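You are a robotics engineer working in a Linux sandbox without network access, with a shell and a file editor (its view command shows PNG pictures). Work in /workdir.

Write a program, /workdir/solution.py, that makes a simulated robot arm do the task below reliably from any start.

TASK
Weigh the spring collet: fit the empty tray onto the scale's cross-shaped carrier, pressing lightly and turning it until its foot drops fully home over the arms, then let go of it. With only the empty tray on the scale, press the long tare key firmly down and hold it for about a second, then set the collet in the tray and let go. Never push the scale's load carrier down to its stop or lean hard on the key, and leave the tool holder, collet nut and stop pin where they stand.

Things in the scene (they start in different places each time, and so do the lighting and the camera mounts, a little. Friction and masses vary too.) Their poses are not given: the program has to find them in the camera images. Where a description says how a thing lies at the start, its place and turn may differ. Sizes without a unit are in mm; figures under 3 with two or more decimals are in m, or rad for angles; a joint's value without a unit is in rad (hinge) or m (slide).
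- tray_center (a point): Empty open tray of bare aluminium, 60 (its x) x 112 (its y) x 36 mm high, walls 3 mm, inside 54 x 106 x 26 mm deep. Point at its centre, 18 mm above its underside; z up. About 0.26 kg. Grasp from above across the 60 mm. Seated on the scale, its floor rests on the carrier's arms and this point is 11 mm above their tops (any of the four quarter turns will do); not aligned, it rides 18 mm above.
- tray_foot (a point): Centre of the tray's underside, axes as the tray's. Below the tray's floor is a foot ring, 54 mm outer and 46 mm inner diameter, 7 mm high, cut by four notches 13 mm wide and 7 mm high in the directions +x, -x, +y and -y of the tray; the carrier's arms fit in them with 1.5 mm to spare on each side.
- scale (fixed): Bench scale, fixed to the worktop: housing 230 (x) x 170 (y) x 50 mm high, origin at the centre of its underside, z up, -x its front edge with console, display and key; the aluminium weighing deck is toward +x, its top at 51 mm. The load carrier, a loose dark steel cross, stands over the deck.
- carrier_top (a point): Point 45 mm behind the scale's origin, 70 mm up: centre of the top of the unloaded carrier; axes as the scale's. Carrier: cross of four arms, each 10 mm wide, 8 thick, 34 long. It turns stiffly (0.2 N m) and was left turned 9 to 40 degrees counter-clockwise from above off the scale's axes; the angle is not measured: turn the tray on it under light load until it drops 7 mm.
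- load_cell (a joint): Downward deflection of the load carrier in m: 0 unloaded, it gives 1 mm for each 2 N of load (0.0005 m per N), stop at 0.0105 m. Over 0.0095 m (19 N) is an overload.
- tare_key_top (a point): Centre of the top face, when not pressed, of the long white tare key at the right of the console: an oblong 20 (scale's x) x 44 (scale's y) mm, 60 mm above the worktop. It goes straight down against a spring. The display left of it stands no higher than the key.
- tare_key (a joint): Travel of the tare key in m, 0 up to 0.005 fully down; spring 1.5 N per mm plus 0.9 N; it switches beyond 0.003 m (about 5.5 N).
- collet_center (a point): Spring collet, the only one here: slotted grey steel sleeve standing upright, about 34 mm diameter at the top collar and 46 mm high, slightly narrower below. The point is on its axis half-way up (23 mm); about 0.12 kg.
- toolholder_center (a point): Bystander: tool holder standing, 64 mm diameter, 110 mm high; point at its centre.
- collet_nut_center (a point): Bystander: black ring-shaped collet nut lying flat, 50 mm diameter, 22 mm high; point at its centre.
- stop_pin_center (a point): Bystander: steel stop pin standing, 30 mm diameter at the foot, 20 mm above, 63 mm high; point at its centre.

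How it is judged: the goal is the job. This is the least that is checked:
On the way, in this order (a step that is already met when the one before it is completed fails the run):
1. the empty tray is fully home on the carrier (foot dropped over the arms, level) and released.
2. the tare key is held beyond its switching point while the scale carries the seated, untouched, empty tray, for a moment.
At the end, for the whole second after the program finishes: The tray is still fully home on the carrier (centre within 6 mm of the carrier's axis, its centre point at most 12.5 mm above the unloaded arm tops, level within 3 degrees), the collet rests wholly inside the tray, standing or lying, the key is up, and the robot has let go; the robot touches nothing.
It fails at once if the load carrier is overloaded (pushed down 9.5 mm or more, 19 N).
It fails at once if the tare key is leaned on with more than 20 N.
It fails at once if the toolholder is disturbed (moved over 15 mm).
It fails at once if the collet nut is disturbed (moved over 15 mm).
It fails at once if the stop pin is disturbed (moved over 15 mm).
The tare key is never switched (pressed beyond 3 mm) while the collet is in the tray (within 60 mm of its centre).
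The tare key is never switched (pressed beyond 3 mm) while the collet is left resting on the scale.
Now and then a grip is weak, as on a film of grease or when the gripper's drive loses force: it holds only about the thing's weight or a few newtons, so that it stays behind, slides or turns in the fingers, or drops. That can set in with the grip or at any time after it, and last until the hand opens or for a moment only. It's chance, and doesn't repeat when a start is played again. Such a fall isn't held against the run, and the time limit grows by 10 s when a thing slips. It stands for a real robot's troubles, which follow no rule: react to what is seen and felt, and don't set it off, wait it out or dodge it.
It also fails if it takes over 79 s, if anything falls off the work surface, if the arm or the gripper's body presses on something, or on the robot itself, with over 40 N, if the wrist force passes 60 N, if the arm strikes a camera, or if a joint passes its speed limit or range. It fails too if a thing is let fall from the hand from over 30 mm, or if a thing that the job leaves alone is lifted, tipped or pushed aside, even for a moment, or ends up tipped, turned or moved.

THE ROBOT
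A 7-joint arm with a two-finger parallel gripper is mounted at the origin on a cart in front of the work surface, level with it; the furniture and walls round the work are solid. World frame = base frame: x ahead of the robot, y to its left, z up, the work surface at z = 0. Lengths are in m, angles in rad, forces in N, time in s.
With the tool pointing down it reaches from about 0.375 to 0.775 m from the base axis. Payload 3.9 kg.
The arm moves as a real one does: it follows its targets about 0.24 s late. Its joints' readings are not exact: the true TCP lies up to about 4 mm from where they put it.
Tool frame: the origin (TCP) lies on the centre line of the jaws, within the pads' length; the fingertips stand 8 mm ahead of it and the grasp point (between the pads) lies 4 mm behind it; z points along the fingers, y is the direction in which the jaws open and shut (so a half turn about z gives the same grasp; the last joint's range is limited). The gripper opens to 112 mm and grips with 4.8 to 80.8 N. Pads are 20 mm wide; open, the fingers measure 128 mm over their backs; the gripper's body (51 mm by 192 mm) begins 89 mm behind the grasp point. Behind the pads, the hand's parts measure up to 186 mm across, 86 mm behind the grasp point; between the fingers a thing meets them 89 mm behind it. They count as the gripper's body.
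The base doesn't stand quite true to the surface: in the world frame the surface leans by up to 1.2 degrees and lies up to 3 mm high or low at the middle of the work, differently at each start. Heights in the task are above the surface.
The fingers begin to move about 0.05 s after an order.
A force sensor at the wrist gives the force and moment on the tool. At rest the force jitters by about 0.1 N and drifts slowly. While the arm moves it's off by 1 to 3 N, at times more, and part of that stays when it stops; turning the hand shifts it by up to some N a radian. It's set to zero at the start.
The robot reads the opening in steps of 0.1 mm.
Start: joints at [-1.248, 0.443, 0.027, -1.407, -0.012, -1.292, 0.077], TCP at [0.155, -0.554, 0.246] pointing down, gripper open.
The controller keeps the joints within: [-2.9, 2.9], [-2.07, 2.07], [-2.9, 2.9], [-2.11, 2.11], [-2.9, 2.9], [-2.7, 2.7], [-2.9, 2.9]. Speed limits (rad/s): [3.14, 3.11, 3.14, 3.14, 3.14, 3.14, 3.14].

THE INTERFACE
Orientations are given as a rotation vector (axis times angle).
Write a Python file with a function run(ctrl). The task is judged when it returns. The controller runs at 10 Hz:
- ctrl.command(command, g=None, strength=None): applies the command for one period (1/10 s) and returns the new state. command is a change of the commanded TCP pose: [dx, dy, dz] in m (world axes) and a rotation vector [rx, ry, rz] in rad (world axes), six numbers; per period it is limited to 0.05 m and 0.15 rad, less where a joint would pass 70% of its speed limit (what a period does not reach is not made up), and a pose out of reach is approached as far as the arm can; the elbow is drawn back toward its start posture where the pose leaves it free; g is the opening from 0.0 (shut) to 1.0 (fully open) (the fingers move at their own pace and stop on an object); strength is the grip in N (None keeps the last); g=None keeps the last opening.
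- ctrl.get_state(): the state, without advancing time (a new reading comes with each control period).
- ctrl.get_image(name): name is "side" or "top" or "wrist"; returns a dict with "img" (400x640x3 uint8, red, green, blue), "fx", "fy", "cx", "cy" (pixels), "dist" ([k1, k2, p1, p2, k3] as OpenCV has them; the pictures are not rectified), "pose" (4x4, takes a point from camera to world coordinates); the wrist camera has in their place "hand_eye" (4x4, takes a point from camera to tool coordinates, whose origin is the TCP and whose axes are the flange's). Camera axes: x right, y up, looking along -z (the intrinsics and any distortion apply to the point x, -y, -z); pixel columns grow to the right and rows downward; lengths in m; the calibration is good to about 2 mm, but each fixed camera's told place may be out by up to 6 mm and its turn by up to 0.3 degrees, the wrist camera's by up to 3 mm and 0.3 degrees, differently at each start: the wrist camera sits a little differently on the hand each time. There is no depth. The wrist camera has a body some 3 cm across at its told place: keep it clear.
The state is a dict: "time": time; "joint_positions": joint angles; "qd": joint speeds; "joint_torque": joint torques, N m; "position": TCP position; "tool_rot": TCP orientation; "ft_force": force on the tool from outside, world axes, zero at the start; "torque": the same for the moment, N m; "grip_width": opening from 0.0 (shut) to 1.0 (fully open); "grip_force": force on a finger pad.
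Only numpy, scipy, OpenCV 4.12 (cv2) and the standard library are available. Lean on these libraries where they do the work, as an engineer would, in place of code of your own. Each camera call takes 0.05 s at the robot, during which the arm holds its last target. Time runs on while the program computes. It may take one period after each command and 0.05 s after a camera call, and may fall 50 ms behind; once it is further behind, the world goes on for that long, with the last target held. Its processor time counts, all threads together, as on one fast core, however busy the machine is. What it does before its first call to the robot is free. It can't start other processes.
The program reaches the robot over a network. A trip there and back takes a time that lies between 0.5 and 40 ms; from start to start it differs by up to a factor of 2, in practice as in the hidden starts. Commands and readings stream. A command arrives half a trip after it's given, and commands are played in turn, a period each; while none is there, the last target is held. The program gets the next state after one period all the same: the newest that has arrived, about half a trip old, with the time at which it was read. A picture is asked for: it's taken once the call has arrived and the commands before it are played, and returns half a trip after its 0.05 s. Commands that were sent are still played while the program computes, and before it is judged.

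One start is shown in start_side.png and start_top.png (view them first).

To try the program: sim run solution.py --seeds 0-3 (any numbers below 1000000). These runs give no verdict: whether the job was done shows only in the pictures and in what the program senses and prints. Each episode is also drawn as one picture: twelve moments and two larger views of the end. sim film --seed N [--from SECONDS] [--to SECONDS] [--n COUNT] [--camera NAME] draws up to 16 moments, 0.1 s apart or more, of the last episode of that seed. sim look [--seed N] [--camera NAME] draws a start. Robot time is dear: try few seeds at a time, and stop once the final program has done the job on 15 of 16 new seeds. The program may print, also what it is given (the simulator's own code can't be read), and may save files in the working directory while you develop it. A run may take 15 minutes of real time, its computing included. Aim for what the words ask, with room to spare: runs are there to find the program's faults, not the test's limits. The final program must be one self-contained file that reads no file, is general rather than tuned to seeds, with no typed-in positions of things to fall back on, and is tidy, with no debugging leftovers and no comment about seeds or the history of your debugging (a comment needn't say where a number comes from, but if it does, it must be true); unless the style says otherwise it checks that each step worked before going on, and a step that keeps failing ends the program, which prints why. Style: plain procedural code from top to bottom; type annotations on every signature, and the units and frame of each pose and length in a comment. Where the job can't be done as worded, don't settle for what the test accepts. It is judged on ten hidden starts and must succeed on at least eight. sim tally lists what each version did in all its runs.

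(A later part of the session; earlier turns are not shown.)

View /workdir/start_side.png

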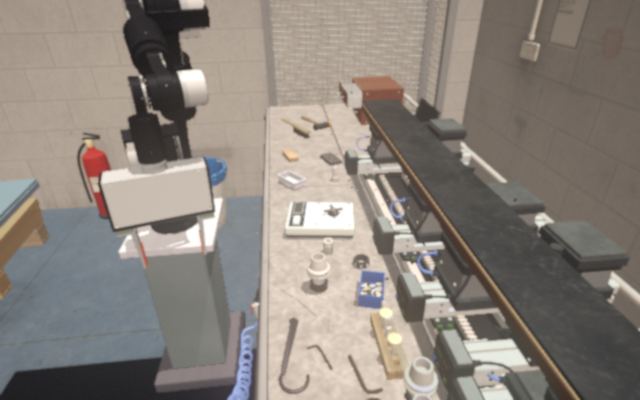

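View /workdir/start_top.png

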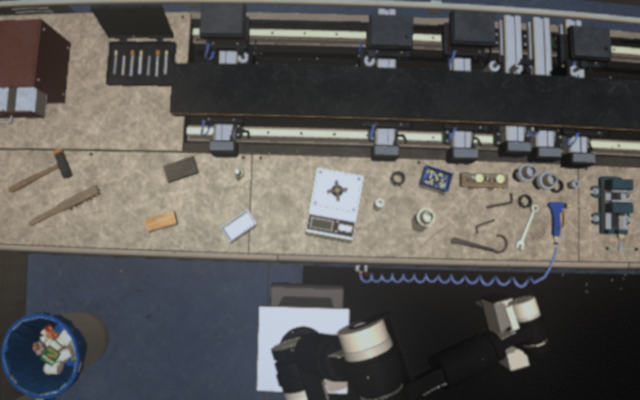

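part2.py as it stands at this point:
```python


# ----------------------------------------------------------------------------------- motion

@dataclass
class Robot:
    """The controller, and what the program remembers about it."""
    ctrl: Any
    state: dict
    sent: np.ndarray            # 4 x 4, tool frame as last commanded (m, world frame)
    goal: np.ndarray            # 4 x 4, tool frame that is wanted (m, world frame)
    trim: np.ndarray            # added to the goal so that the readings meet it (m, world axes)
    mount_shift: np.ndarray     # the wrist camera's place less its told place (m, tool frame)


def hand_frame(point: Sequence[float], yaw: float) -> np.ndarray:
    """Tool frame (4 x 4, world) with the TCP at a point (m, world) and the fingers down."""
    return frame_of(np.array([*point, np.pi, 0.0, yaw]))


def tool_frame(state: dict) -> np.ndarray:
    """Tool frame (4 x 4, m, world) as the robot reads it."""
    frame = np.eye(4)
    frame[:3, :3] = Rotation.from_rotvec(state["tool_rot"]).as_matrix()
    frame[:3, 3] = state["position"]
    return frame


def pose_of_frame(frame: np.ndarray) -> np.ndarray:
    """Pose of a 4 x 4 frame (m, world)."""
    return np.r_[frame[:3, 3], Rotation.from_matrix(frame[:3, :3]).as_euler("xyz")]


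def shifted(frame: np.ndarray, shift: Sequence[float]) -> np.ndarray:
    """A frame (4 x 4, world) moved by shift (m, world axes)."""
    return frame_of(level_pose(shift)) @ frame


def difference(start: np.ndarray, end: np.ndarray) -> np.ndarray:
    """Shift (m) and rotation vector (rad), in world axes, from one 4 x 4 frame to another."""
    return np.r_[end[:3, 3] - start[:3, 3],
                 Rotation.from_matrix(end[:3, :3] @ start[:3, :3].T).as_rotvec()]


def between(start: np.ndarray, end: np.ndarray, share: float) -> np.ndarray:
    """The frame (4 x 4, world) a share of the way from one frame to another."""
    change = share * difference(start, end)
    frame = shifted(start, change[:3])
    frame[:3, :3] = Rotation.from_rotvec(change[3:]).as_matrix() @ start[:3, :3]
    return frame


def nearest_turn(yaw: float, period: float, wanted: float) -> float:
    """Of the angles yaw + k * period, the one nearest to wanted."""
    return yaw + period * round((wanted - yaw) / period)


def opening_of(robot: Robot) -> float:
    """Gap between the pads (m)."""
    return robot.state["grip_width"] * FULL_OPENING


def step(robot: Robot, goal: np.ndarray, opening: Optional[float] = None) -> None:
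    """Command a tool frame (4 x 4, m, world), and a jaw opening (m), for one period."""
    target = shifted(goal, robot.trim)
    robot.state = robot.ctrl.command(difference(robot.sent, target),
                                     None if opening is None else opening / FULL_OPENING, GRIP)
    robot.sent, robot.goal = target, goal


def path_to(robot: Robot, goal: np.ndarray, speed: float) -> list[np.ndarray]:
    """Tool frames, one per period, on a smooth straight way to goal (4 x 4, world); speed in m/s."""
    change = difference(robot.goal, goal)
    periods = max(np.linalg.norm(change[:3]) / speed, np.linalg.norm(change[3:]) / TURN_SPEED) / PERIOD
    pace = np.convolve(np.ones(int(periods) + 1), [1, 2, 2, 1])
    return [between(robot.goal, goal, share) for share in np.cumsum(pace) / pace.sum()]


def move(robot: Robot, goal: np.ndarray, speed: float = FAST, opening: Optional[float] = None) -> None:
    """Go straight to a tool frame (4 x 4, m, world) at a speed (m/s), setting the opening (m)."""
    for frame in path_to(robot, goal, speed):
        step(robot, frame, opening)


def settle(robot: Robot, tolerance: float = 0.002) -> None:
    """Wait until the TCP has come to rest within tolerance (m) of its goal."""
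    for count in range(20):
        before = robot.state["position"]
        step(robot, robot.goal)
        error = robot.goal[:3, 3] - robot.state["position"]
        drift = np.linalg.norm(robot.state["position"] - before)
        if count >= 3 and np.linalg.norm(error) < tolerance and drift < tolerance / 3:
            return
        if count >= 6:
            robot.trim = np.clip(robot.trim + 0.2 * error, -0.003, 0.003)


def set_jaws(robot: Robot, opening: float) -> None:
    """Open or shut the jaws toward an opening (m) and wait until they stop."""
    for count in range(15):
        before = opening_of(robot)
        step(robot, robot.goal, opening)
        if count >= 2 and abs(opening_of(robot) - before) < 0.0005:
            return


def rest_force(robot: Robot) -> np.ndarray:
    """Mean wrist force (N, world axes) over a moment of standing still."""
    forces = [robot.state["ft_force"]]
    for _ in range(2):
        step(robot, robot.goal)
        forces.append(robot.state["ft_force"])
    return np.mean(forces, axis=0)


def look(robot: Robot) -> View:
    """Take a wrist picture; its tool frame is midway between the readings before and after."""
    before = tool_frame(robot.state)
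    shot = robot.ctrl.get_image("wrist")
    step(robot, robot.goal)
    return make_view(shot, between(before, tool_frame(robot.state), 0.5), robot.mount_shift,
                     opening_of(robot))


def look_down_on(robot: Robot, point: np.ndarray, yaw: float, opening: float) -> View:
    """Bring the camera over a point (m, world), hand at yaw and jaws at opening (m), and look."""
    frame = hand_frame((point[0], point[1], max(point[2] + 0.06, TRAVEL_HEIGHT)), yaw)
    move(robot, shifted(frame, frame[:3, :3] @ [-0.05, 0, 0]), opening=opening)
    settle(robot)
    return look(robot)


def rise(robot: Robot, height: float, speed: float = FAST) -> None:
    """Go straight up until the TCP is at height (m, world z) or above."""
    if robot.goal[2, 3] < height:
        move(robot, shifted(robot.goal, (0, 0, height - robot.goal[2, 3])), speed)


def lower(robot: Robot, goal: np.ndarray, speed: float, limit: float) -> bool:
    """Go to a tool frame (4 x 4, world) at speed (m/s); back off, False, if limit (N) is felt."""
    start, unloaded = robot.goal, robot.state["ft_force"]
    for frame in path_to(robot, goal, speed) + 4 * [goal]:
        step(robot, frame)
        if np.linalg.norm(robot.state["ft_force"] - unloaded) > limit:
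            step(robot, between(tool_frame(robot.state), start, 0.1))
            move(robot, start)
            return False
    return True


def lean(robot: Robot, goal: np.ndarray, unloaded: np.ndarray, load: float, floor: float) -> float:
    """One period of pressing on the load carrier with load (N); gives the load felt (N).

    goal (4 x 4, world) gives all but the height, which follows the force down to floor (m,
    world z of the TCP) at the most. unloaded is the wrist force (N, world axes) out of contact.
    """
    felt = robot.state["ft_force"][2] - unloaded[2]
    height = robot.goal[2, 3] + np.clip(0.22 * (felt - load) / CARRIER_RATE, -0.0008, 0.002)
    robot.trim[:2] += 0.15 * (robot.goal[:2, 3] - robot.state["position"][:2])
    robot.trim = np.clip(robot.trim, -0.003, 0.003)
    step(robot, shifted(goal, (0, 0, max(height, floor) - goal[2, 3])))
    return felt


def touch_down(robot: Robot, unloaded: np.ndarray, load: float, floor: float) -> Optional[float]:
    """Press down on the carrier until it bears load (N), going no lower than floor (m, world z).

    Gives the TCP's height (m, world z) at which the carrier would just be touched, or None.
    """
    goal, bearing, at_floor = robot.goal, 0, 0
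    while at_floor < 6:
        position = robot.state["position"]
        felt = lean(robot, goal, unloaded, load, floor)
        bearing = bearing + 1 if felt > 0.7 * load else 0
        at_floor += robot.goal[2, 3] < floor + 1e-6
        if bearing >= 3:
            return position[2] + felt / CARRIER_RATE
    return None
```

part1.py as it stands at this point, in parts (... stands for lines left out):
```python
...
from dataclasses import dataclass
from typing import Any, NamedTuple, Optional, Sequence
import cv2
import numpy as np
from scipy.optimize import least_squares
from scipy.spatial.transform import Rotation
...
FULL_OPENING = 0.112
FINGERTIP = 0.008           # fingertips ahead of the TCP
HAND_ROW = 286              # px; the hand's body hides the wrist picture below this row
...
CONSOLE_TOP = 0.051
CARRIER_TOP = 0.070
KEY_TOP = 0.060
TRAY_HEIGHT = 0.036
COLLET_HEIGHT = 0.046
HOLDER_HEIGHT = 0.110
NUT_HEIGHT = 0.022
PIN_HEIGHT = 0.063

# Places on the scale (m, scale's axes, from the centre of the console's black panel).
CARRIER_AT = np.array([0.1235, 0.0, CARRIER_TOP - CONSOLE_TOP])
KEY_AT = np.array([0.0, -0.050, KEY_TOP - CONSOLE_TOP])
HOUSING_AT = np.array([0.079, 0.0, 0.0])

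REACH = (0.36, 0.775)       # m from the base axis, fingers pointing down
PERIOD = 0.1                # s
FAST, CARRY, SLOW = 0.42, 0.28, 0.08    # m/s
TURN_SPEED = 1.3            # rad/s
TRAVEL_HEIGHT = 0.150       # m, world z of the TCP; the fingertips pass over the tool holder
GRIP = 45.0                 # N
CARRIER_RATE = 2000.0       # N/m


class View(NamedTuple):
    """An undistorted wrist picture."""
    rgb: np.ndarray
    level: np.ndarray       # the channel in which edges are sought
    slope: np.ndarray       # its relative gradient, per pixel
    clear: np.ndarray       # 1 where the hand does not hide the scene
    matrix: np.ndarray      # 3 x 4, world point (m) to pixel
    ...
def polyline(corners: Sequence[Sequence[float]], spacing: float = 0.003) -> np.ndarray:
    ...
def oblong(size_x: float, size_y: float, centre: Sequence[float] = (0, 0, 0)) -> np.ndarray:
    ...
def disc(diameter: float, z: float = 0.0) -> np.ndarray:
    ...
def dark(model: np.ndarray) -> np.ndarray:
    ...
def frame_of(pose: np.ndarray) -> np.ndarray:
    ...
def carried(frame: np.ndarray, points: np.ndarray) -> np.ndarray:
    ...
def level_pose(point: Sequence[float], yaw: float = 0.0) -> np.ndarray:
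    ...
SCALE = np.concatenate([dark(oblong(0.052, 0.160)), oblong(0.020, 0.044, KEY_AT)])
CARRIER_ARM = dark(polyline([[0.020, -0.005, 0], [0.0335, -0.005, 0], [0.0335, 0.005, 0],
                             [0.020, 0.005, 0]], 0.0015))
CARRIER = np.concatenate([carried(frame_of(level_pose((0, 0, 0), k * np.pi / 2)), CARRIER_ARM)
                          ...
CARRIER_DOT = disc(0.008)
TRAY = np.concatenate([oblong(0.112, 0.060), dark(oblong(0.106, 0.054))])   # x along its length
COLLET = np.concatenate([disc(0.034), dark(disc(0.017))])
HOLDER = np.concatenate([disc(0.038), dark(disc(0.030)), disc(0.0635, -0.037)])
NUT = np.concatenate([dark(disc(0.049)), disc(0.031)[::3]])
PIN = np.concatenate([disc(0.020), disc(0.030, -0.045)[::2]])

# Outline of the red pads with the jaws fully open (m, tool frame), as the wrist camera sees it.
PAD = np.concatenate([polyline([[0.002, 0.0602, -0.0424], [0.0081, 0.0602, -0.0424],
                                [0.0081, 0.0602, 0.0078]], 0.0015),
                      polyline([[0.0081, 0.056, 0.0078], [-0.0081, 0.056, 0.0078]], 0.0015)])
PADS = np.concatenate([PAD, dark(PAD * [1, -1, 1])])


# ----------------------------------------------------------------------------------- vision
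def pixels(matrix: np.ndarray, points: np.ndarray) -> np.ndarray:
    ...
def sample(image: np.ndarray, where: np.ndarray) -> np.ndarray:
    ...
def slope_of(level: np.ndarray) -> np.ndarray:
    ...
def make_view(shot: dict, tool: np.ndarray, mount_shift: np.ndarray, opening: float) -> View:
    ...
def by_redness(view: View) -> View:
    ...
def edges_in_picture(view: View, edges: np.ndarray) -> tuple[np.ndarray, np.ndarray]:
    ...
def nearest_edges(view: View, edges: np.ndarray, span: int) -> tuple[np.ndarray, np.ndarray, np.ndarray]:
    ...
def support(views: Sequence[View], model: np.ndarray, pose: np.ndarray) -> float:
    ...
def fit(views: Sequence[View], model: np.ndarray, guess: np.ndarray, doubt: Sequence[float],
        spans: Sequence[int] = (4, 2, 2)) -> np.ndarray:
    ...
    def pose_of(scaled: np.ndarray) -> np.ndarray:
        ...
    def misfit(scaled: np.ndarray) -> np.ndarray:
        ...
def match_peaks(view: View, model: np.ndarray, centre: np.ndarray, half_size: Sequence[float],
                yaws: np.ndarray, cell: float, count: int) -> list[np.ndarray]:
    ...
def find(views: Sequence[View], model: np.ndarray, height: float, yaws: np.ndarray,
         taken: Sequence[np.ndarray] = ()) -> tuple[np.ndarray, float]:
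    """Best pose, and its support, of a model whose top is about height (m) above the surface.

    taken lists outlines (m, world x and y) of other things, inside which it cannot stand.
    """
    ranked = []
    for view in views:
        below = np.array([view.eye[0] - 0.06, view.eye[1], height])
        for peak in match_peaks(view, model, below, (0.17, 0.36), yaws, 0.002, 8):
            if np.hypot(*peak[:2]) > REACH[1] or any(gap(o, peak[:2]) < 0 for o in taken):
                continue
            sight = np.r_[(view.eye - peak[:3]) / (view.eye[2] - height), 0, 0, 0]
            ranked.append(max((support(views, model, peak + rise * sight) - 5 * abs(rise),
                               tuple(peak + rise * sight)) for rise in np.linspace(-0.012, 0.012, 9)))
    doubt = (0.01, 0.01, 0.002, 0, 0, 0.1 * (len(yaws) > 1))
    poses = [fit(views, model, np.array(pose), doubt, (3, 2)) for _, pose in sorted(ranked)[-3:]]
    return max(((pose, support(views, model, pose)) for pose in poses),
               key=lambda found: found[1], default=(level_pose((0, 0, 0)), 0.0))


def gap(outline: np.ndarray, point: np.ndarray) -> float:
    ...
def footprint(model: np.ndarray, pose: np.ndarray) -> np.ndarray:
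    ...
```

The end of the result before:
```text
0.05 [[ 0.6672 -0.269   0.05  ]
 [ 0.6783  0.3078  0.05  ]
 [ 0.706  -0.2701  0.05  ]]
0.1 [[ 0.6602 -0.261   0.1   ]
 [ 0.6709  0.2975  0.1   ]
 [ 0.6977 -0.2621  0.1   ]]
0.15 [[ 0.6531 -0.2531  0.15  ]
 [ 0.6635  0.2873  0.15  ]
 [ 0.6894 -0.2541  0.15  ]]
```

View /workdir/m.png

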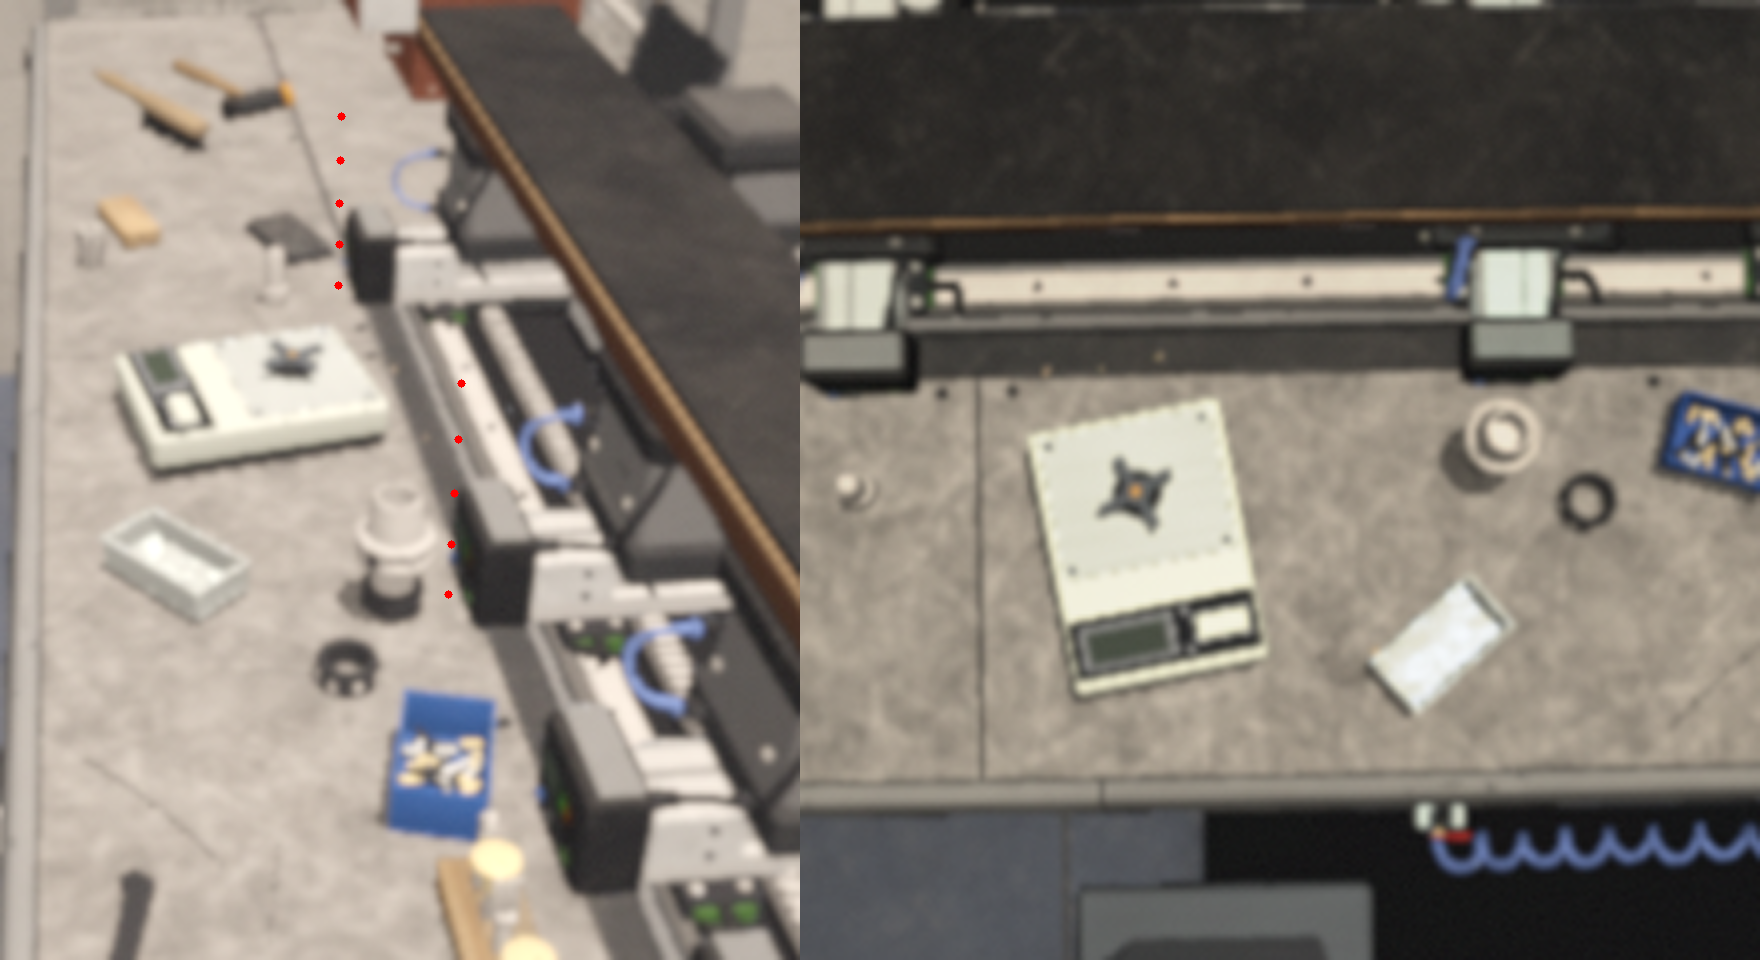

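```bash
cd /workdir; python3 - <<'E'
s=open('part2.py').read()
a=s.index('def step(');b=s.index('def path_to(')
s=s[:a]+'''def step(robot: Robot, goal: np.ndarray, opening: Optional[float] = None) -> None:
    """Command a tool frame (4 x 4, m, world), and a jaw opening (m), for one period."""
    target = shifted(goal, robot.trim)
    robot.state = robot.ctrl.command(difference(robot.sent, target),
                                     None if opening is None else opening / FULL_OPENING,
                                     robot.strength)
    robot.sent, robot.goal = target, goal


'''+s[b:]
s=s.replace('''told place (m, tool frame)
''','''told place (m, tool frame)
    strength: float = GRIP      # N
''')
a=s.index('def settle(');b=s.index('def set_jaws(')
s=s[:a]+'''def settle(robot: Robot, tolerance: float = 0.002) -> None:
    """Wait until the TCP has come to rest within tolerance (m) of its goal."""
    for count in range(15):
        before = robot.state["position"]
        step(robot, robot.goal)
        error = robot.goal[:3, 3] - robot.state["position"]
        drift = np.linalg.norm(robot.state["position"] - before)
        if drift < 0.0004 and np.linalg.norm(error) < 0.0015:
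            robot.trim = robot.trim + 0.1 * error
        if count >= 3 and np.linalg.norm(error) < tolerance and drift < tolerance / 3:
            return


'''+s[b:]
a=s.index('def look_down_on(');b=s.index('def rise(')
s=s[:a]+'''def look_from(robot: Robot, frame: np.ndarray, opening: float, tolerance: float = 0.003) -> View:
    """Go to a tool frame (4 x 4, world), with the jaws at opening (m), settle (m) and look."""
    move(robot, frame, opening=opening)
    settle(robot, tolerance)
    return look(robot)


'''+s[b:]
a=s.index('def lean(')
s=s[:a]+'''def lean(robot: Robot, goal: np.ndarray, unloaded: np.ndarray, load: float, rate: float) -> float:
    """One period of pressing down on a spring of rate (N/m) with load (N); gives the load felt.

    goal (4 x 4, world) gives all but the height, which is set where the spring should bear the
    load. unloaded is the wrist force (N, world axes) out of contact.
    """
    felt = robot.state["ft_force"][2] - unloaded[2]
    height = robot.state["position"][2] + np.clip((felt - load) / rate, -0.0025, 0.002)
    step(robot, shifted(goal, (0, 0, height - goal[2, 3])))
    return felt


def touch_down(robot: Robot, unloaded: np.ndarray, load: float, floor: float) -> Optional[float]:
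    """Press down on the carrier until it bears load (N), going no lower than floor (m, world z).

    Gives the TCP's height (m, world z) at which the carrier would just be touched, or None.
    """
    touching = []
    for _ in range(80):
        height = robot.state["position"][2]
        if height < floor:
            break
        felt = lean(robot, robot.goal, unloaded, load, CARRIER_RATE)
        touching = touching + [height + felt / CARRIER_RATE] if felt > 0.55 * load else []
        if len(touching) == 3:
            return float(np.mean(touching))
    return None
'''
open('part2.py','w').write(s)
s=open('part1.py').read()
s=s.replace('''(0.17, 0.36), yaws, 0.002, 8):''','''(0.16, 0.36 if len(yaws) == 1 else 0.24), yaws, 0.002, 6):''')
s=s.replace('''GRIP = 45.0                 # N
CARRIER_RATE = 2000.0       # N/m
''','''SURVEY_X, SURVEY_Z = 0.475, 0.400       # m, world; from here the camera sees the bench's depth
SURVEY_YS = (-0.28, 0.02, 0.32)         # m, world; and from these its whole reachable length

GRIP, SOFT_GRIP = 45.0, 8.0 # N
CARRIER_RATE = 2000.0       # N/m
TURNING_LOAD = 4.5          # N on the carrier while the tray is turned
COLLET_LOAD = 2.5           # N on the tray when the collet is set down
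KEY_RATE = 1500.0           # N/m
KEY_LOAD = 9.6              # N; the key reaches its stop at 8.4
ATTEMPTS = 3
''')
s=s.replace('''class View(''','''class JobError(Exception):
    """A step of the job keeps failing."""


class View(''')
s=s.replace('''# Places on the scale''','''TRAY_WIDTH, TRAY_DEPTH = 0.060, 0.026   # m, outside and inside
FOOT_HEIGHT = 0.007         # m, by which the tray drops when it goes home
COLLET_WIDTH = 0.034        # m
JAW_PLAY = 0.015            # m, by which the jaws open wider than a thing

# Places on the scale''')
open('part1.py','w').write(s)
E
cat > part3.py <<'E'


# -------------------------------------------------------------------------------- the scene

@dataclass
class Scene:
    """Where things were last seen; each is the pose of its edge model (m, rad, world frame)."""
    scale: np.ndarray
    carrier: np.ndarray
    tray: np.ndarray
    collet: np.ndarray
    holder: np.ndarray
    obstacles: list[tuple[np.ndarray, float]]   # outline (m, world x, y) and top (m, world z)


def calibrate_mount(robot: Robot) -> None:
    """Correct the wrist camera's told place by where it sees the open pads."""
    view = by_redness(look(robot))
    view = view._replace(clear=np.ones_like(view.clear))
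    told = pose_of_frame(view.tool)
    seen = fit([view], PADS, told, (0.005, 0.005, 0.005, 0, 0, 0), (10, 5, 2))
    if support([view], PADS, seen) < 0.6:
        raise JobError("the wrist camera does not see the finger pads")
    robot.mount_shift = view.tool[:3, :3].T @ (told - seen)[:3]


def survey(robot: Robot, stations: Sequence[float]) -> list[View]:
    """Look down on the bench from high up, at each station (m, world y)."""
    return [look_from(robot, hand_frame((SURVEY_X, y, SURVEY_Z), 0), 0, 0.005) for y in stations]


def locate_carrier(views: Sequence[View], guess: np.ndarray) -> tuple[np.ndarray, float]:
    """Pose and support of the carrier near a guessed pose: place by its dot, turn by its arms."""
    coloured = [by_redness(view) for view in views]
    pose = fit(coloured, CARRIER_DOT, guess, (0.01, 0.01, 0.001, 0, 0, 0), (8, 4, 2))
    turns = [level_pose(pose[:3], guess[5] + turn) for turn in np.radians(np.arange(-44, 46, 2))]
    pose = max(turns, key=lambda turned: support(views, CARRIER, turned))
    pose = fit(views, CARRIER, pose, (0.003, 0.003, 0.003, 0, 0, 0.1), (3, 2))
    pose = fit(coloured, CARRIER_DOT, pose, (0.01, 0.01, 0, 0, 0, 0), (3, 2))
    return pose, min(support(views, CARRIER, pose), support(coloured, CARRIER_DOT, pose))


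def read_scene(views: Sequence[View]) -> Scene:
    """Find everything on the bench in the survey's views."""
    taken = []

    def must_find(name: str, model: np.ndarray, height: float, yaws: np.ndarray,
                  outline: np.ndarray) -> np.ndarray:
        pose, quality = find(views, model, height, yaws, taken)
        print(name, pose, round(quality, 2))  #DBG
        if quality < 0.4:
            raise JobError(f"the {name} was not found")
        taken.append(footprint(outline, pose))
        return pose

    housing = oblong(0.230, 0.170, HOUSING_AT)
    scale = must_find("scale", SCALE, CONSOLE_TOP, np.radians(np.arange(-24, 25, 3)), housing)
    tray = must_find("tray", TRAY, TRAY_HEIGHT, HALF_TURN, oblong(0.112, TRAY_WIDTH))
    holder = must_find("tool holder", HOLDER, HOLDER_HEIGHT, NO_TURN, disc(0.064))
    nut = must_find("collet nut", NUT, NUT_HEIGHT, NO_TURN, disc(0.050))
    collet = must_find("collet", COLLET, COLLET_HEIGHT, NO_TURN, disc(COLLET_WIDTH))
    pin = must_find("stop pin", PIN, PIN_HEIGHT, NO_TURN, disc(0.030))
    carrier, _ = locate_carrier(views, level_pose(carried(frame_of(scale), CARRIER_AT),
                                                  scale[5] + np.radians(25)))
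    obstacles = [(footprint(outline, pose), pose[2] + rise) for outline, pose, rise in (
        (housing, scale, 0), (disc(0.046), holder, 0), (disc(0.064), holder, -0.037),
        (disc(0.050), nut, 0), (disc(0.020), pin, 0), (disc(0.030), pin, -0.045))]
    return Scene(scale, carrier, tray, collet, holder, obstacles)


def find_again(robot: Robot, scene: Scene, model: np.ndarray, heights: Sequence[float],
               yaws: np.ndarray) -> tuple[np.ndarray, float]:
    """Pose and support of a thing that fell near the hand, its top at one of heights (m)."""
    rise(robot, TRAVEL_HEIGHT)
    middle = robot.goal[1, 3]
    views = survey(robot, (middle - 0.08, middle + 0.08))
    return max((find(views, model, height, yaws) for height in heights), key=lambda found: found[1])


# ----------------------------------------------------------------------- taking and carrying

def clearance(scene: Scene, grasp: np.ndarray, opening: float) -> float:
    """Least gap (m) between the obstacles and the hand at a tool frame (4 x 4, world)."""
    # Tips, backs of the fingers, body: half sizes in tool x and y, and height above the TCP (m).
    parts = np.array([[0.011, opening / 2 + 0.008, -FINGERTIP],
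                      [0.012, opening / 2 + 0.017, 0.025], [0.026, 0.096, 0.090]])
    gaps = []
    for outline, top in scene.obstacles:
        local = np.abs((outline - grasp[:2, 3]) @ grasp[:2, :2])
        sideways = np.linalg.norm(np.maximum(local[:, None] - parts[:, :2], 0), axis=2).min(axis=0)
        gaps.append(np.maximum(sideways, grasp[2, 3] + parts[:, 2] - top).min())
    return min(gaps)


def in_hand(view: View, model: np.ndarray, expected: np.ndarray) -> Optional[np.ndarray]:
    """Frame (4 x 4, m, tool frame) of the held thing, sought near the expected one, or None."""
    guess = pose_of_frame(view.tool @ expected)
    pose = fit([view], model, guess, (0.01, 0.01, 0.01, 0, 0.1, 0.01), (8, 6, 3, 2))
    print('  in hand', pose_of_frame(np.diag([1, -1, -1, 1]) @ np.linalg.inv(view.tool) @ frame_of(pose)), round(support([view], model, pose), 2))  #DBG
    if abs(pose[4] - guess[4]) < 0.05:      # too slight a tilt to be told from none
        pose[4] = guess[4]
        pose = fit([view], model, pose, (0.01, 0.01, 0.01, 0, 0, 0.01), (2,))
    if support([view], model, pose) < 0.4:
        return None
    return np.linalg.inv(view.tool) @ frame_of(pose)


def let_go(robot: Robot, width: float) -> None:
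    """Open the jaws from a thing of width (m) and go straight up."""
    set_jaws(robot, width + JAW_PLAY)
    robot.strength = GRIP
    rise(robot, max(TRAVEL_HEIGHT, robot.goal[2, 3] + 0.05))


def put_back(robot: Robot, grasp: np.ndarray, width: float) -> None:
    """Set a thing of width (m) down where it was gripped (tool frame, 4 x 4, world)."""
    height = robot.goal[2, 3] - grasp[2, 3]
    move(robot, shifted(grasp, (0, 0, height)), CARRY)
    move(robot, shifted(grasp, (0, 0, min(height, 0.04))), CARRY)
    robot.strength = SOFT_GRIP      # so that a thing that has slid or turned gives way
    for frame in path_to(robot, grasp, SLOW / 2) + 3 * [grasp]:
        step(robot, frame)
        if robot.state["ft_force"][2] > 12:
            step(robot, tool_frame(robot.state))
            break
    let_go(robot, width)


def take(robot: Robot, model: np.ndarray, pose: np.ndarray, grasp: np.ndarray,
         width: float) -> Optional[np.ndarray]:
    """From above, grip a thing of width (m) at a tool frame (4 x 4, world) and lift it a little.

    Gives the thing's frame in the tool frame (4 x 4, m), or None if it was left where it was.
    """
    move(robot, shifted(grasp, (0, 0, robot.goal[2, 3] - grasp[2, 3])), opening=width + JAW_PLAY)
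    move(robot, shifted(grasp, (0, 0, 0.035)), CARRY)
    if not lower(robot, grasp, SLOW, 8.0):
        print("The fingers met something on the way down.")
        rise(robot, TRAVEL_HEIGHT)
        return None
    set_jaws(robot, 0)
    expected = np.linalg.inv(tool_frame(robot.state)) @ frame_of(pose)
    expected[1, 3] = 0              # the jaws centre it
    print('  gripped', robot.state['time'], opening_of(robot), robot.state['grip_force'], pose_of_frame(np.diag([1, -1, -1, 1]) @ expected))  #DBG
    if abs(opening_of(robot) - width) > 0.004:
        print("The jaws did not close on the thing's width.")
        let_go(robot, width)
        return None
    move(robot, shifted(grasp, (0, 0, 0.016)), SLOW)
    settle(robot, 0.005)
    held = in_hand(look(robot), model, expected)
    if held is None or held[2, 3] - expected[2, 3] > 0.006 or abs(difference(expected, held)[4]) > 0.1:
        print("The thing did not come up squarely with the hand.")
        put_back(robot, grasp, width)
        return None
    return held


def carry(robot: Robot, goal: np.ndarray, width: float) -> bool:
    """Carry a thing of width (m) straight to a tool frame (4 x 4, world); False if it is lost."""
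    for frame in path_to(robot, goal, CARRY):
        step(robot, frame)
        if opening_of(robot) < width - 0.005:
            return False
    return True


def carry_over(robot: Robot, scene: Scene, goal: np.ndarray, width: float, hang: float) -> bool:
    """Carry a thing up, across and down to a tool frame (4 x 4, world); False if it is lost.

    The thing is width (m) wide and hangs hang (m) below the TCP. It goes across at the goal's
    height, or above the tool holder if that stands near the way.
    """
    way = np.linspace(robot.goal[:2, 3], goal[:2, 3], 50)
    height = goal[2, 3]
    if np.linalg.norm(way - scene.holder[:2], axis=1).min() < 0.060 + width:
        height = max(height, scene.holder[2] + hang + 0.020)
    frames = [shifted(frame, (0, 0, height - frame[2, 3])) for frame in (robot.goal, goal)]
    return all(carry(robot, frame, width) for frame in frames + [goal] * bool(height > goal[2, 3]))


# --------------------------------------------------------------------------------- the tray

def take_tray(robot: Robot, scene: Scene) -> Optional[tuple[np.ndarray, np.ndarray]]:
    """Pick up the tray; gives the grasp (4 x 4, world) and its frame in the tool frame, or None."""
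    yaw = nearest_turn(scene.tray[5], np.pi, np.arctan2(scene.tray[1], scene.tray[0]) / 2)
    above = (scene.tray[0], scene.tray[1], max(TRAVEL_HEIGHT, scene.tray[2] + 0.09))
    view = look_from(robot, hand_frame(above, yaw), TRAY_WIDTH + JAW_PLAY)
    tray = fit([view], TRAY, level_pose(scene.tray[:3], yaw), (0.01, 0.01, 0.01, 0.1, 0.1, 0.1),
               (8, 6, 3, 2))
    print('close tray', robot.state['time'], tray, round(support([view], TRAY, tray), 2))  #DBG
    if np.hypot(tray[3], tray[4]) < 0.06:
        tray[3:5] = 0
    if support([view], TRAY, tray) < 0.4:
        print("The tray is not where it was expected.")
        return None
    scene.tray = tray
    # Deep and central if there is room; else shallower, or a little toward one end.
    options = [(frame_of(tray) @ hand_frame((along, 0, FINGERTIP - depth), 0),
                0.2 * abs(along) - 0.2 * depth)
               for along in (0, -0.006, 0.006, -0.012, 0.012) for depth in (0.022, 0.016)]
    grasp, _ = max(options, key=lambda option: min(
        clearance(scene, option[0], TRAY_WIDTH + JAW_PLAY), 0.010) - option[1])
    print('  clearance', clearance(scene, grasp, TRAY_WIDTH + JAW_PLAY))  #DBG
    held = take(robot, TRAY, tray, grasp, TRAY_WIDTH)
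    return None if held is None else (grasp, held)


def tray_over(carrier: np.ndarray, held: np.ndarray, shift: Sequence[float], turn: float) -> np.ndarray:
    """Tool frame (4 x 4, world) that holds the tray level over the carrier's pose.

    The tray's foot is then shift (m, carrier's axes) from the carrier's top and turned by turn.
    held is the tray's frame in the tool frame.
    """
    rim = level_pose(np.add(shift, (0, 0, TRAY_HEIGHT)), turn)
    return frame_of(carrier) @ frame_of(rim) @ np.linalg.inv(held)


def turn_home(robot: Robot, carrier: np.ndarray, held: np.ndarray) -> bool:
    """Press the tray lightly on the carrier and turn it until it drops; True if it did."""
    # Shift in the carrier's x and y (m) and turn (rad): onto the arms' seen angle, then round it.
    marks = np.array([[0, 0, -0.19], [0, 0, 0], [0, 0, 0.09], [0.0013, 0, -0.07],
                      [-0.0013, 0, 0.07], [0, 0.0015, 0], [-0.002, 0, -0.07], [0, -0.0015, 0],
                      [0.002, 0, 0.07], [0, 0, 0]])
    move(robot, tray_over(carrier, held, (0, 0, 0.010), marks[0, 2]), CARRY)
    move(robot, tray_over(carrier, held, (0, 0, 0.004), marks[0, 2]))
    settle(robot, 0.001)
    unloaded = rest_force(robot)
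    expected = tray_over(carrier, held, (0, 0, 0), 0)[2, 3]
    riding = touch_down(robot, unloaded, TURNING_LOAD, expected - 0.008)
    print('  riding', robot.state['time'], riding, expected)  #DBG
    if riding is None:
        return False
    for start, end in zip(marks[:-1], marks[1:]):
        for x, y, turn in np.linspace(start, end, int(abs(end - start)[2] / 0.016) + 2)[1:]:
            goal = tray_over(carrier, held, (x, y, 0), turn)
            felt = lean(robot, goal, unloaded, TURNING_LOAD, CARRIER_RATE)
            if np.linalg.norm((robot.state["ft_force"] - unloaded)[:2]) > 15:
                return False
            if felt < 0.25 * TURNING_LOAD or robot.state["position"][2] < riding - FOOT_HEIGHT:
                seated = touch_down(robot, unloaded, TURNING_LOAD, riding - FOOT_HEIGHT - 0.006)
                print('  drop', robot.state['time'], x, y, round(np.degrees(turn), 1), seated and riding - seated)  #DBG
                if seated is None or riding - seated > FOOT_HEIGHT - 0.0015:
                    return seated is not None
    return False


def place_tray(robot: Robot, scene: Scene, grasp: np.ndarray, held: np.ndarray) -> str:
    """Bring the held tray onto the carrier and let go; gives where it is: carrier, back or lost.

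    grasp is the tool frame (4 x 4, world) at which it was taken, held its frame in the tool frame.
    """
    scene.carrier[5] = nearest_turn(scene.carrier[5], np.pi / 2, scene.tray[5] / 2)
    beside = tray_over(scene.carrier, held, (-0.090, 0, 0.018), 0)
    if not carry_over(robot, scene, beside, TRAY_WIDTH, held[2, 3] + TRAY_HEIGHT):
        return "lost"
    settle(robot, 0.0012)
    view = look(robot)
    if opening_of(robot) < TRAY_WIDTH - 0.005:
        return "lost"
    now_held = in_hand(view, TRAY, held)
    carrier, quality = locate_carrier([view], scene.carrier)
    print('  carrier', robot.state['time'], carrier, round(quality, 2), carrier - scene.carrier)  #DBG
    if now_held is None or abs(difference(held, now_held)[4]) > 0.3 or quality < 0.4:
        print("The tray has slipped in the fingers, or hides the carrier.")
        above = shifted(grasp, (0, 0, beside[2, 3] + 0.03 - grasp[2, 3]))
        if not carry_over(robot, scene, above, TRAY_WIDTH, 0.07):
            return "lost"
        put_back(robot, grasp, TRAY_WIDTH)
        return "back"
    scene.carrier = carrier
    if not turn_home(robot, carrier, now_held):
        print("The tray was not felt to drop home.")
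    let_go(robot, TRAY_WIDTH)
    return "carrier"


def tray_is_home(view: View, scene: Scene) -> bool:
    """Measure the released tray over the carrier, and tell whether it is fully home."""
    home = level_pose(scene.carrier[:3] + [0, 0, TRAY_HEIGHT - FOOT_HEIGHT - 0.0013], scene.carrier[5])
    scene.tray = fit([view], TRAY, home, (0.01, 0.01, 0.01, 0.03, 0.03, 0.1), (8, 6, 3, 2))
    error = scene.tray - home
    print('  home?', error, round(support([view], TRAY, scene.tray), 2))  #DBG
    return (support([view], TRAY, scene.tray) > 0.4 and np.hypot(*error[:2]) < 0.004
            and error[2] < FOOT_HEIGHT / 2 and np.hypot(*error[3:5]) < 0.06)


def look_at_scale(robot: Robot, scene: Scene) -> View:
    """Look at the tray on the carrier and the console together, and refine the scale's pose."""
    above = carried(frame_of(scene.scale), np.array([0.060, -0.010, 0.165]))
    view = look_from(robot, hand_frame(above, scene.scale[5]), 0)
    scene.scale = fit([view], SCALE, scene.scale, (0.01, 0.01, 0.005, 0, 0, 0.05), (6, 3, 2))
    return view


def seat_tray(robot: Robot, scene: Scene) -> None:
    """Step 1: the empty tray fully home on the carrier, and released."""
    for _ in range(ATTEMPTS + 1):
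        taken = take_tray(robot, scene)
        if taken is None:
            continue
        place = place_tray(robot, scene, *taken)
        if place == "carrier" and tray_is_home(look_at_scale(robot, scene), scene):
            return
        if place == "lost":
            print("The tray fell from the fingers.")
            let_go(robot, TRAY_WIDTH)
            scene.tray, quality = find_again(robot, scene, TRAY, (TRAY_HEIGHT, CONSOLE_TOP + TRAY_HEIGHT), HALF_TURN)
            print('  again', scene.tray, quality)  #DBG
    raise JobError("the tray could not be brought home on the carrier")


# ---------------------------------------------------------------------------------- the key

def press_key(robot: Robot, key: np.ndarray, yaw: float) -> bool:
    """Hold the key, whose top is at a point (m, world), fully down for a second; True if it was."""
    hover = hand_frame(key + [0, 0, FINGERTIP + 0.005], yaw)
    move(robot, shifted(hover, (0, 0, 0.06)), opening=0)
    move(robot, hover, 2 * SLOW)
    settle(robot, 0.001)
    unloaded = rest_force(robot)
    touched, held_down = None, 0
    for _ in range(60):
        height = robot.state["position"][2]
        felt = lean(robot, hover, unloaded, KEY_LOAD, KEY_RATE / 0.8)
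        if touched is None and felt > 1.2:
            touched = height + (felt - 0.9) / KEY_RATE
        held_down = held_down + 1 if felt > 7.8 and touched - height > 0.004 else 0
        if held_down > 10 or felt > 16 or height < hover[2, 3] - 0.017:
            break
    print('  key', robot.state['time'], touched, touched and touched - height, felt, held_down, key[2] + FINGERTIP)  #DBG
    move(robot, hover, SLOW)
    rise(robot, TRAVEL_HEIGHT)
    return held_down > 10


def tare(robot: Robot, scene: Scene) -> None:
    """Step 2: the tare key held down with only the empty tray on the scale."""
    for _ in range(ATTEMPTS):
        if press_key(robot, carried(frame_of(scene.scale), KEY_AT), scene.scale[5]):
            return
        print("The key was not felt to go fully down.")
        look_at_scale(robot, scene)
    raise JobError("the tare key could not be held down")


# ------------------------------------------------------------------------------- the collet

def take_collet(robot: Robot, scene: Scene, set_down_yaw: float) -> Optional[np.ndarray]:
    """Pick up the collet; gives its frame in the tool frame (4 x 4, m), or None."""
    opening = COLLET_WIDTH + JAW_PLAY
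    below_top = np.array([0, 0, FINGERTIP - 0.023])
    yaw = max(np.radians(np.arange(-90, 91, 10)), key=lambda yaw: min(clearance(
        scene, hand_frame(scene.collet[:3] + below_top, yaw), opening), 0.020) - 0.002 * abs(yaw - set_down_yaw / 2))
    above = (scene.collet[0], scene.collet[1], max(TRAVEL_HEIGHT, scene.collet[2] + 0.09))
    view = look_from(robot, hand_frame(above, yaw), opening)
    peaks = match_peaks(view, COLLET, scene.collet[:3], (0.015, 0.015), NO_TURN, 0.001, 1)
    collet = fit([view], COLLET, level_pose((peaks + [scene.collet])[0][:3], yaw), (0.01, 0.01, 0.004, 0, 0, 0))
    print('close collet', robot.state['time'], collet, round(support([view], COLLET, collet), 2), collet - scene.collet, clearance(scene, hand_frame(collet[:3] + below_top, yaw), opening))  #DBG
    if support([view], COLLET, collet) < 0.4:
        print("The collet is not where it was expected.")
        return None
    scene.collet = collet
    return take(robot, COLLET, collet, hand_frame(collet[:3] + below_top, yaw), COLLET_WIDTH)


def place_collet(robot: Robot, scene: Scene, held: np.ndarray, yaw: float) -> bool:
    """Set the held collet down in the tray, hand at yaw, and let go; False if it was lost."""
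    floor = scene.tray[:3] - [0, 0, TRAY_DEPTH]
    hang = held[2, 3] + COLLET_HEIGHT
    above = hand_frame(floor + [0, 0, TRAY_DEPTH + 0.020 + hang], yaw)
    if not carry_over(robot, scene, above, COLLET_WIDTH, hang):
        return False
    settle(robot, 0.004)
    now_held = in_hand(look(robot), COLLET, held)
    if opening_of(robot) < COLLET_WIDTH - 0.005:
        return False
    hang = hang + 0.015 if now_held is None else now_held[2, 3] + COLLET_HEIGHT
    move(robot, hand_frame(floor + [0, 0, hang + 0.005], yaw), SLOW)
    settle(robot)
    touched = touch_down(robot, rest_force(robot), COLLET_LOAD, floor[2] + FINGERTIP + 0.008)
    print('  collet down', robot.state['time'], touched, floor[2] + hang)  #DBG
    let_go(robot, COLLET_WIDTH)
    return True


def collet_is_in_tray(view: View, scene: Scene) -> bool:
    """Whether the view shows the collet standing on the tray's floor."""
    top = scene.tray[:3] + [0, 0, COLLET_HEIGHT - TRAY_DEPTH]
    for peak in match_peaks(view, COLLET, top, (0.04, 0.04), NO_TURN, 0.001, 3):
        pose = fit([view], COLLET, peak, (0.01, 0.01, 0.004, 0, 0, 0))
        place = carried(np.linalg.inv(frame_of(scene.tray)), pose[:3])
        print('  in tray?', place, round(support([view], COLLET, pose), 2))  #DBG
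        if support([view], COLLET, pose) > 0.45 and np.all(np.abs(place[:2]) < (0.042, 0.016)):
            return True
    return False


def load_collet(robot: Robot, scene: Scene) -> None:
    """Step 3: the collet in the tray, and released."""
    yaw = nearest_turn(scene.tray[5] + np.pi / 2, np.pi, 0)     # jaws along the tray's length
    for _ in range(ATTEMPTS + 1):
        held = take_collet(robot, scene, yaw)
        if held is None:
            continue
        if place_collet(robot, scene, held, yaw):
            above = hand_frame(scene.tray[:3] + [0, 0, 0.11], yaw)
            view = look_from(robot, above, FULL_OPENING)
            if collet_is_in_tray(view, scene):
                return
        print("The collet is not in the tray.")
        let_go(robot, COLLET_WIDTH)
        scene.collet, quality = find_again(robot, scene, COLLET, (COLLET_HEIGHT, CONSOLE_TOP + COLLET_HEIGHT), NO_TURN)
        print('  again', scene.collet, quality)  #DBG
    raise JobError("the collet could not be set in the tray")


def run(ctrl: Any) -> None:
    """Do the job; if a step keeps failing, say why and stop."""
    state = ctrl.get_state()
    robot = Robot(ctrl, state, tool_frame(state), tool_frame(state), np.zeros(3), np.zeros(3))
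    try:
        calibrate_mount(robot)
        scene = read_scene(survey(robot, SURVEY_YS))
        seat_tray(robot, scene)
        tare(robot, scene)
        load_collet(robot, scene)
        print("Done: the collet is in the tray on the tared scale.")
    except JobError as error:
        print(f"Stopped: {error}.")
    print(robot.trim, robot.mount_shift)  #DBG
E
python3 - <<'E'
s=open('/workdir/part1.py').read()
s=s.replace('''
# Outline of the red pads''','''HALF_TURN, NO_TURN = np.radians(np.arange(-90, 90, 4)), np.zeros(1)     # yaws to try

# Outline of the red pads''')
open('/workdir/part1.py','w').write(s)
E
cat > go.sh <<'E'
#!/bin/bash
# usage: go.sh seed...   (EXTRA=file adds a fault injector); seeds run in parallel, each with its own record
cd /workdir
for s in "$@"; do
  cat part1.py part2.py part3.py $EXTRA rec.py | sed "s#d/last.pkl#d/run_$s$TAG.pkl#" > dev_$s.py
  ( sim run dev_$s.py --seeds $s > d/out_$s.txt 2>&1; rm dev_$s.py ) &
done; wait
for s in "$@"; do cat d/out_$s.txt | grep -v '^1 run'; done
E
chmod +x go.sh; time ./go.sh 20 28 6
```

```text
seed 20: ran (63.93 s, 1.07 s of it while the program computed)
  peaks (forces smoothed over 0.04 s; joint_speed as a share of its limit): {'wrist_N': 26.92, 'joint_speed': 0.24}
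  printed:
    scale [ 0.4498 -0.0714  0.0488  0.      0.      0.0008] 0.96
    tray [ 0.4197 -0.3668  0.0352  0.      0.     -0.5316] 0.72
    tool holder [ 0.5791 -0.2841  0.1104  0.      0.      0.    ] 0.79
    collet nut [ 0.5511 -0.3798  0.0179  0.      0.      0.    ] 0.77
    collet [0.4713 0.3369 0.0443 0.     0.     0.    ] 0.77
    stop pin [0.6111 0.2832 0.0644 0.     0.     0.    ] 0.69
    close tray 9.6583 [ 0.4215 -0.3685  0.0416 -0.0074  0.0072 -0.5296] 0.82
      clearance 0.055950269594010935
      gripped 12.3583 0.05968271186440678 45.01040518283844 [-0.0003  0.      0.0134  0.0002  0.001   0.0001]
      in hand [ 0.0002  0.0006  0.0123  0.0002 -0.0145  0.0005] 0.63
      in hand [-0.0002  0.0006  0.013   0.0002  0.0685  0.0009] 0.3
      carrier 16.6833 [ 0.5737 -0.0734  0.0719  0.      0.      0.3769] 0.89 [ 0.0006 -0.003   0.0037  0.      0.     -0.0023]
    The tray has slipped in the fingers, or hides the carrier.
    close tray 23.1417 [ 0.4221 -0.3676  0.0423  0.0113  0.0095 -0.5289] 0.82
      clearance 0.0552700815395845
      gripped 25.8417 0.05968271186440678 44.999871253967285 [-0.0003  0.      0.0132 -0.0003  0.0018 -0.0001]
      in hand [ 0.0001  0.0004  0.0111 -0.0003 -0.0182  0.0044] 0.6
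      in hand [-0.0007  0.0004  0.0115 -0.0003  0.0552  0.004 ] 0.3
      carrier 30.1667 [ 0.5736 -0.0735  0.0719  0.      0.      0.378 ] 0.9 [ 0.0005 -0.0031  0.0037  0.      0.     -0.0012]
    The tray has slipped in the fingers, or hides the carrier.
    close tray 36.625 [ 0.4223 -0.3664  0.0417  0.      0.0117 -0.5261] 0.83
      clearance 0.05500718332101165
      gripped 39.325 0.05968271186440678 44.999592304229736 [-0.0002  0.      0.0133 -0.0002  0.0018 -0.0001]
      in hand [ 0.0003  0.0006  0.0119 -0.0002 -0.0192  0.0021] 0.6
      in hand [-0.0004  0.0004  0.0115 -0.0002  0.0559  0.0016] 0.3
      carrier 43.6417 [ 0.5737 -0.0734  0.0719  0.      0.      0.3766] 0.89 [ 0.0006 -0.003   0.0037  0.      0.     -0.0027]
    The tray has slipped in the fingers, or hides the carrier.
    close tray 50.1083 [ 0.4228 -0.3654  0.0417  0.0042  0.0119 -0.5245] 0.83
      clearance 0.054485716056507455
      gripped 52.8083 0.05968271186440678 44.998857378959656 [-0.0003  0.      0.0134 -0.0003  0.0018  0.    ]
      in hand [ 0.0001  0.0005  0.0121 -0.0003 -0.0157  0.0044] 0.64
      in hand [-0.0004  0.0003  0.0106 -0.0003  0.0404  0.005 ] 0.33
      carrier 57.125 [ 0.5736 -0.0735  0.072   0.      0.      0.3772] 0.9 [ 0.0005 -0.0031  0.0038  0.      0.     -0.002 ]
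    The tray has slipped in the fingers, or hides the carrier.
    Stopped: the tray could not be brought home on the carrier.
    [ 0.      0.0002 -0.0003] [-0.     -0.0004  0.0006]
seed 20 drawn, picture: /workdir/pics/film_17_20.png
seed 28: ran (58.88 s, 1.07 s of it while the program computed)
  peaks (forces smoothed over 0.04 s; joint_speed as a share of its limit): {'wrist_N': 39.3, 'joint_speed': 0.62}
  printed:
    scale [ 0.4829  0.0433  0.0519  0.      0.     -0.1913] 0.95
    tray [ 0.5579  0.3835  0.0441  0.      0.     -1.0223] 0.77
    tool holder [ 0.5856 -0.22    0.1113  0.      0.      0.    ] 0.8
    collet nut [ 0.6317 -0.3509  0.0211  0.      0.      0.    ] 0.74
    collet [ 0.402  -0.2466  0.0442  0.      0.      0.    ] 0.74
    stop pin [0.6141 0.2951 0.0723 0.     0.     0.    ] 0.62
    close tray 8.4417 [ 0.5577  0.3834  0.0393  0.0203  0.0513 -1.027 ] 0.92
      clearance 0.06879030020381284
      gripped 11.1417 0.05968271186440678 44.96917247772217 [-0.0003  0.      0.0132 -0.0003  0.0015  0.0003]
      in hand [ 0.0007  0.0004  0.0115 -0.0003 -0.0494  0.0023] 0.74
      in hand [-0.      0.0005  0.0106 -0.0004 -0.0263  0.0039] 0.7
      carrier 16.05 [ 0.6026  0.0184  0.0745  0.      0.     -0.0174] 0.91 [-0.0013 -0.0016  0.0024  0.      0.      0.0022]
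      riding 20.65 0.09691740859048925 0.10073938412177537
      drop 25.55 0.0009454545454545454 0.0 -1.5 0.00637548238751573
      home? [-0.0006  0.0001 -0.0006  0.0352  0.0104 -0.0257] 0.78
      key 32.8 0.06988147578797434 0.004839021322813872 8.081958794857762 11 0.06785039547709054
    close collet 35.5583 [ 0.401  -0.2472  0.0435  0.      0.      0.6981] 0.6 [-0.001  -0.0006 -0.0007  0.      0.      0.6981] 0.10089244129411586
      gripped 38.2583 0.03052474576271187 45.00007297145203 [ 0.0001  0.      0.0145  0.0004  0.0014 -0.0001]
      in hand [ 0.0021  0.001   0.0237  0.0004  0.0656 -0.0001] 0.46
      in hand [ 0.0021  0.0009  0.0237  0.0004  0.0866 -0.    ] 0.45
      collet down 44.3667 0.10277435397899852 0.09720671763380431
      in tray? [0.0268 0.0041 0.0188] 0.24
      in tray? [0.0267 0.0176 0.0185] 0.24
      in tray? [-0.0385  0.0044  0.0194] 0.27
    The collet is not in the tray.
      again [0.6055 0.0181 0.111  0.     0.     0.    ] 0.49200747125167366
    close collet 53.075 [0.6105 0.0269 0.1118 0.     0.     0.6981] 0.19 [0.005  0.0087 0.0008 0.     0.     0.6981] 0.0369486053858661
    The collet is not where it was expected.
    close collet 54.0333 [0.6164 0.0171 0.1106 0.     0.     0.6981] 0.16 [ 0.0108 -0.0011 -0.0004  0.      0.      0.6981] 0.035768032048827655
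    The collet is not where it was expected.
    close collet 54.9833 [0.5989 0.0141 0.1043 0.     0.     0.6981] 0.44 [-0.0066 -0.004  -0.0067  0.      0.      0.6981] 0.04242295346607332
    The fingers met something on the way down.
    Stopped: the collet could not be set in the tray.
    [ 0.      0.0002 -0.0004] [-0.0015  0.0011 -0.0011]
seed 28 drawn, picture: /workdir/pics/film_15_28.png
seed 6: ran (66.09 s, 1.09 s of it while the program computed)
  peaks (forces smoothed over 0.04 s; joint_speed as a share of its limit): {'wrist_N': 35.19, 'joint_speed': 0.38}
  printed:
    scale [ 0.4382 -0.1359  0.0508  0.      0.     -0.0537] 0.96
    tray [ 0.3829 -0.3773  0.0296  0.      0.      1.1927] 0.68
    tool holder [ 0.4865 -0.3403  0.108   0.      0.      0.    ] 0.8
    collet nut [ 0.5771 -0.3245  0.0155  0.      0.      0.    ] 0.77
    collet [0.4557 0.3432 0.0534 0.     0.     0.    ] 0.72
    stop pin [0.581  0.2706 0.0704 0.     0.     0.    ] 0.66
    close tray 9.9 [ 0.3848 -0.3792  0.04    0.0207  0.0444 -1.9513] 0.84
      clearance 0.024901717020942207
      gripped 12.6 0.05968271186440678 45.044381618499756 [-0.0004  0.      0.0139  0.0015  0.0014 -0.0002]
      in hand [ 0.0007  0.0007  0.013   0.0015 -0.0087  0.0013] 0.62
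      in hand [0.0001 0.0007 0.0101 0.0015 0.0049 0.001 ] 0.57
      carrier 17.8167 [ 0.5625 -0.1453  0.0715  0.      0.     -0.9329] 0.89 [ 0.0005 -0.0023  0.0058  0.      0.     -0.0005]
      riding 23.0167 0.09420458869997632 0.09754426508652086
      drop 26.0167 0.0 0.0 0.9 0.0068306839578664985
      home? [-0.0015  0.0021 -0.0016  0.0152 -0.0019  0.014 ] 0.7
      key 33.875 0.07029978964346452 0.004942654361930018 9.775117231993237 11 0.06873363198780535
    close collet 37.2333 [0.456  0.3432 0.0492 0.     0.     0.3491] 0.64 [ 0.0003  0.     -0.0042  0.      0.      0.3491] 0.05840382712289052
      gripped 39.8333 0.030410847457627118 45.00003560737241 [ 0.0008  0.      0.015   0.0006  0.0002 -0.0002]
      in hand [-0.0051 -0.0009  0.0028  0.0006 -0.029  -0.0002] 0.76
    The thing did not come up squarely with the hand.
    close collet 44.95 [0.4567 0.3451 0.047  0.     0.     0.3491] 0.66 [ 0.0007  0.0018 -0.0021  0.      0.      0.    ] 0.05747414799004272
      gripped 47.55 0.030296949152542375 45.00011112460925 [-0.0003  0.      0.0145  0.0002  0.0016 -0.0004]
      in hand [ 0.0017  0.0014  0.0172  0.0002  0.0311 -0.0003] 0.45
      in hand [ 0.0034  0.0014  0.0225  0.0002  0.0523 -0.0003] 0.48
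      collet down 54.775 0.10070890376995502 0.09513405555448905
      in tray? [ 0.0004 -0.0016  0.0182] 0.43
      in tray? [-0.0316  0.016   0.0187] 0.28
      in tray? [0.0277 0.0162 0.0184] 0.26
    The collet is not in the tray.
      again [ 0.3263 -0.5318  0.0462  0.      0.      0.    ] 0.5012798779784738
    close collet 63.825 [ 0.3161 -0.5229  0.0466  0.      0.      0.3491] 0.31 [-0.0103  0.0088  0.0005  0.      0.      0.3491] 0.16536062636687338
    The collet is not where it was expected.
    close collet 64.7833 [ 0.316  -0.5235  0.0455  0.      0.      0.3491] 0.33 [-0.0104  0.0083 -0.0007  0.      0.      0.3491] 0.1656758702431365
    The collet is not where it was expected.
    Stopped: the collet could not be set in the tray.
    [ 0.0002  0.0003 -0.0003] [ 0.0002 -0.0012  0.0019]
seed 6 drawn, picture: /workdir/pics/film_16_6.png

real	0m52.002s
user	0m0.111s
sys	0m0.011s
```

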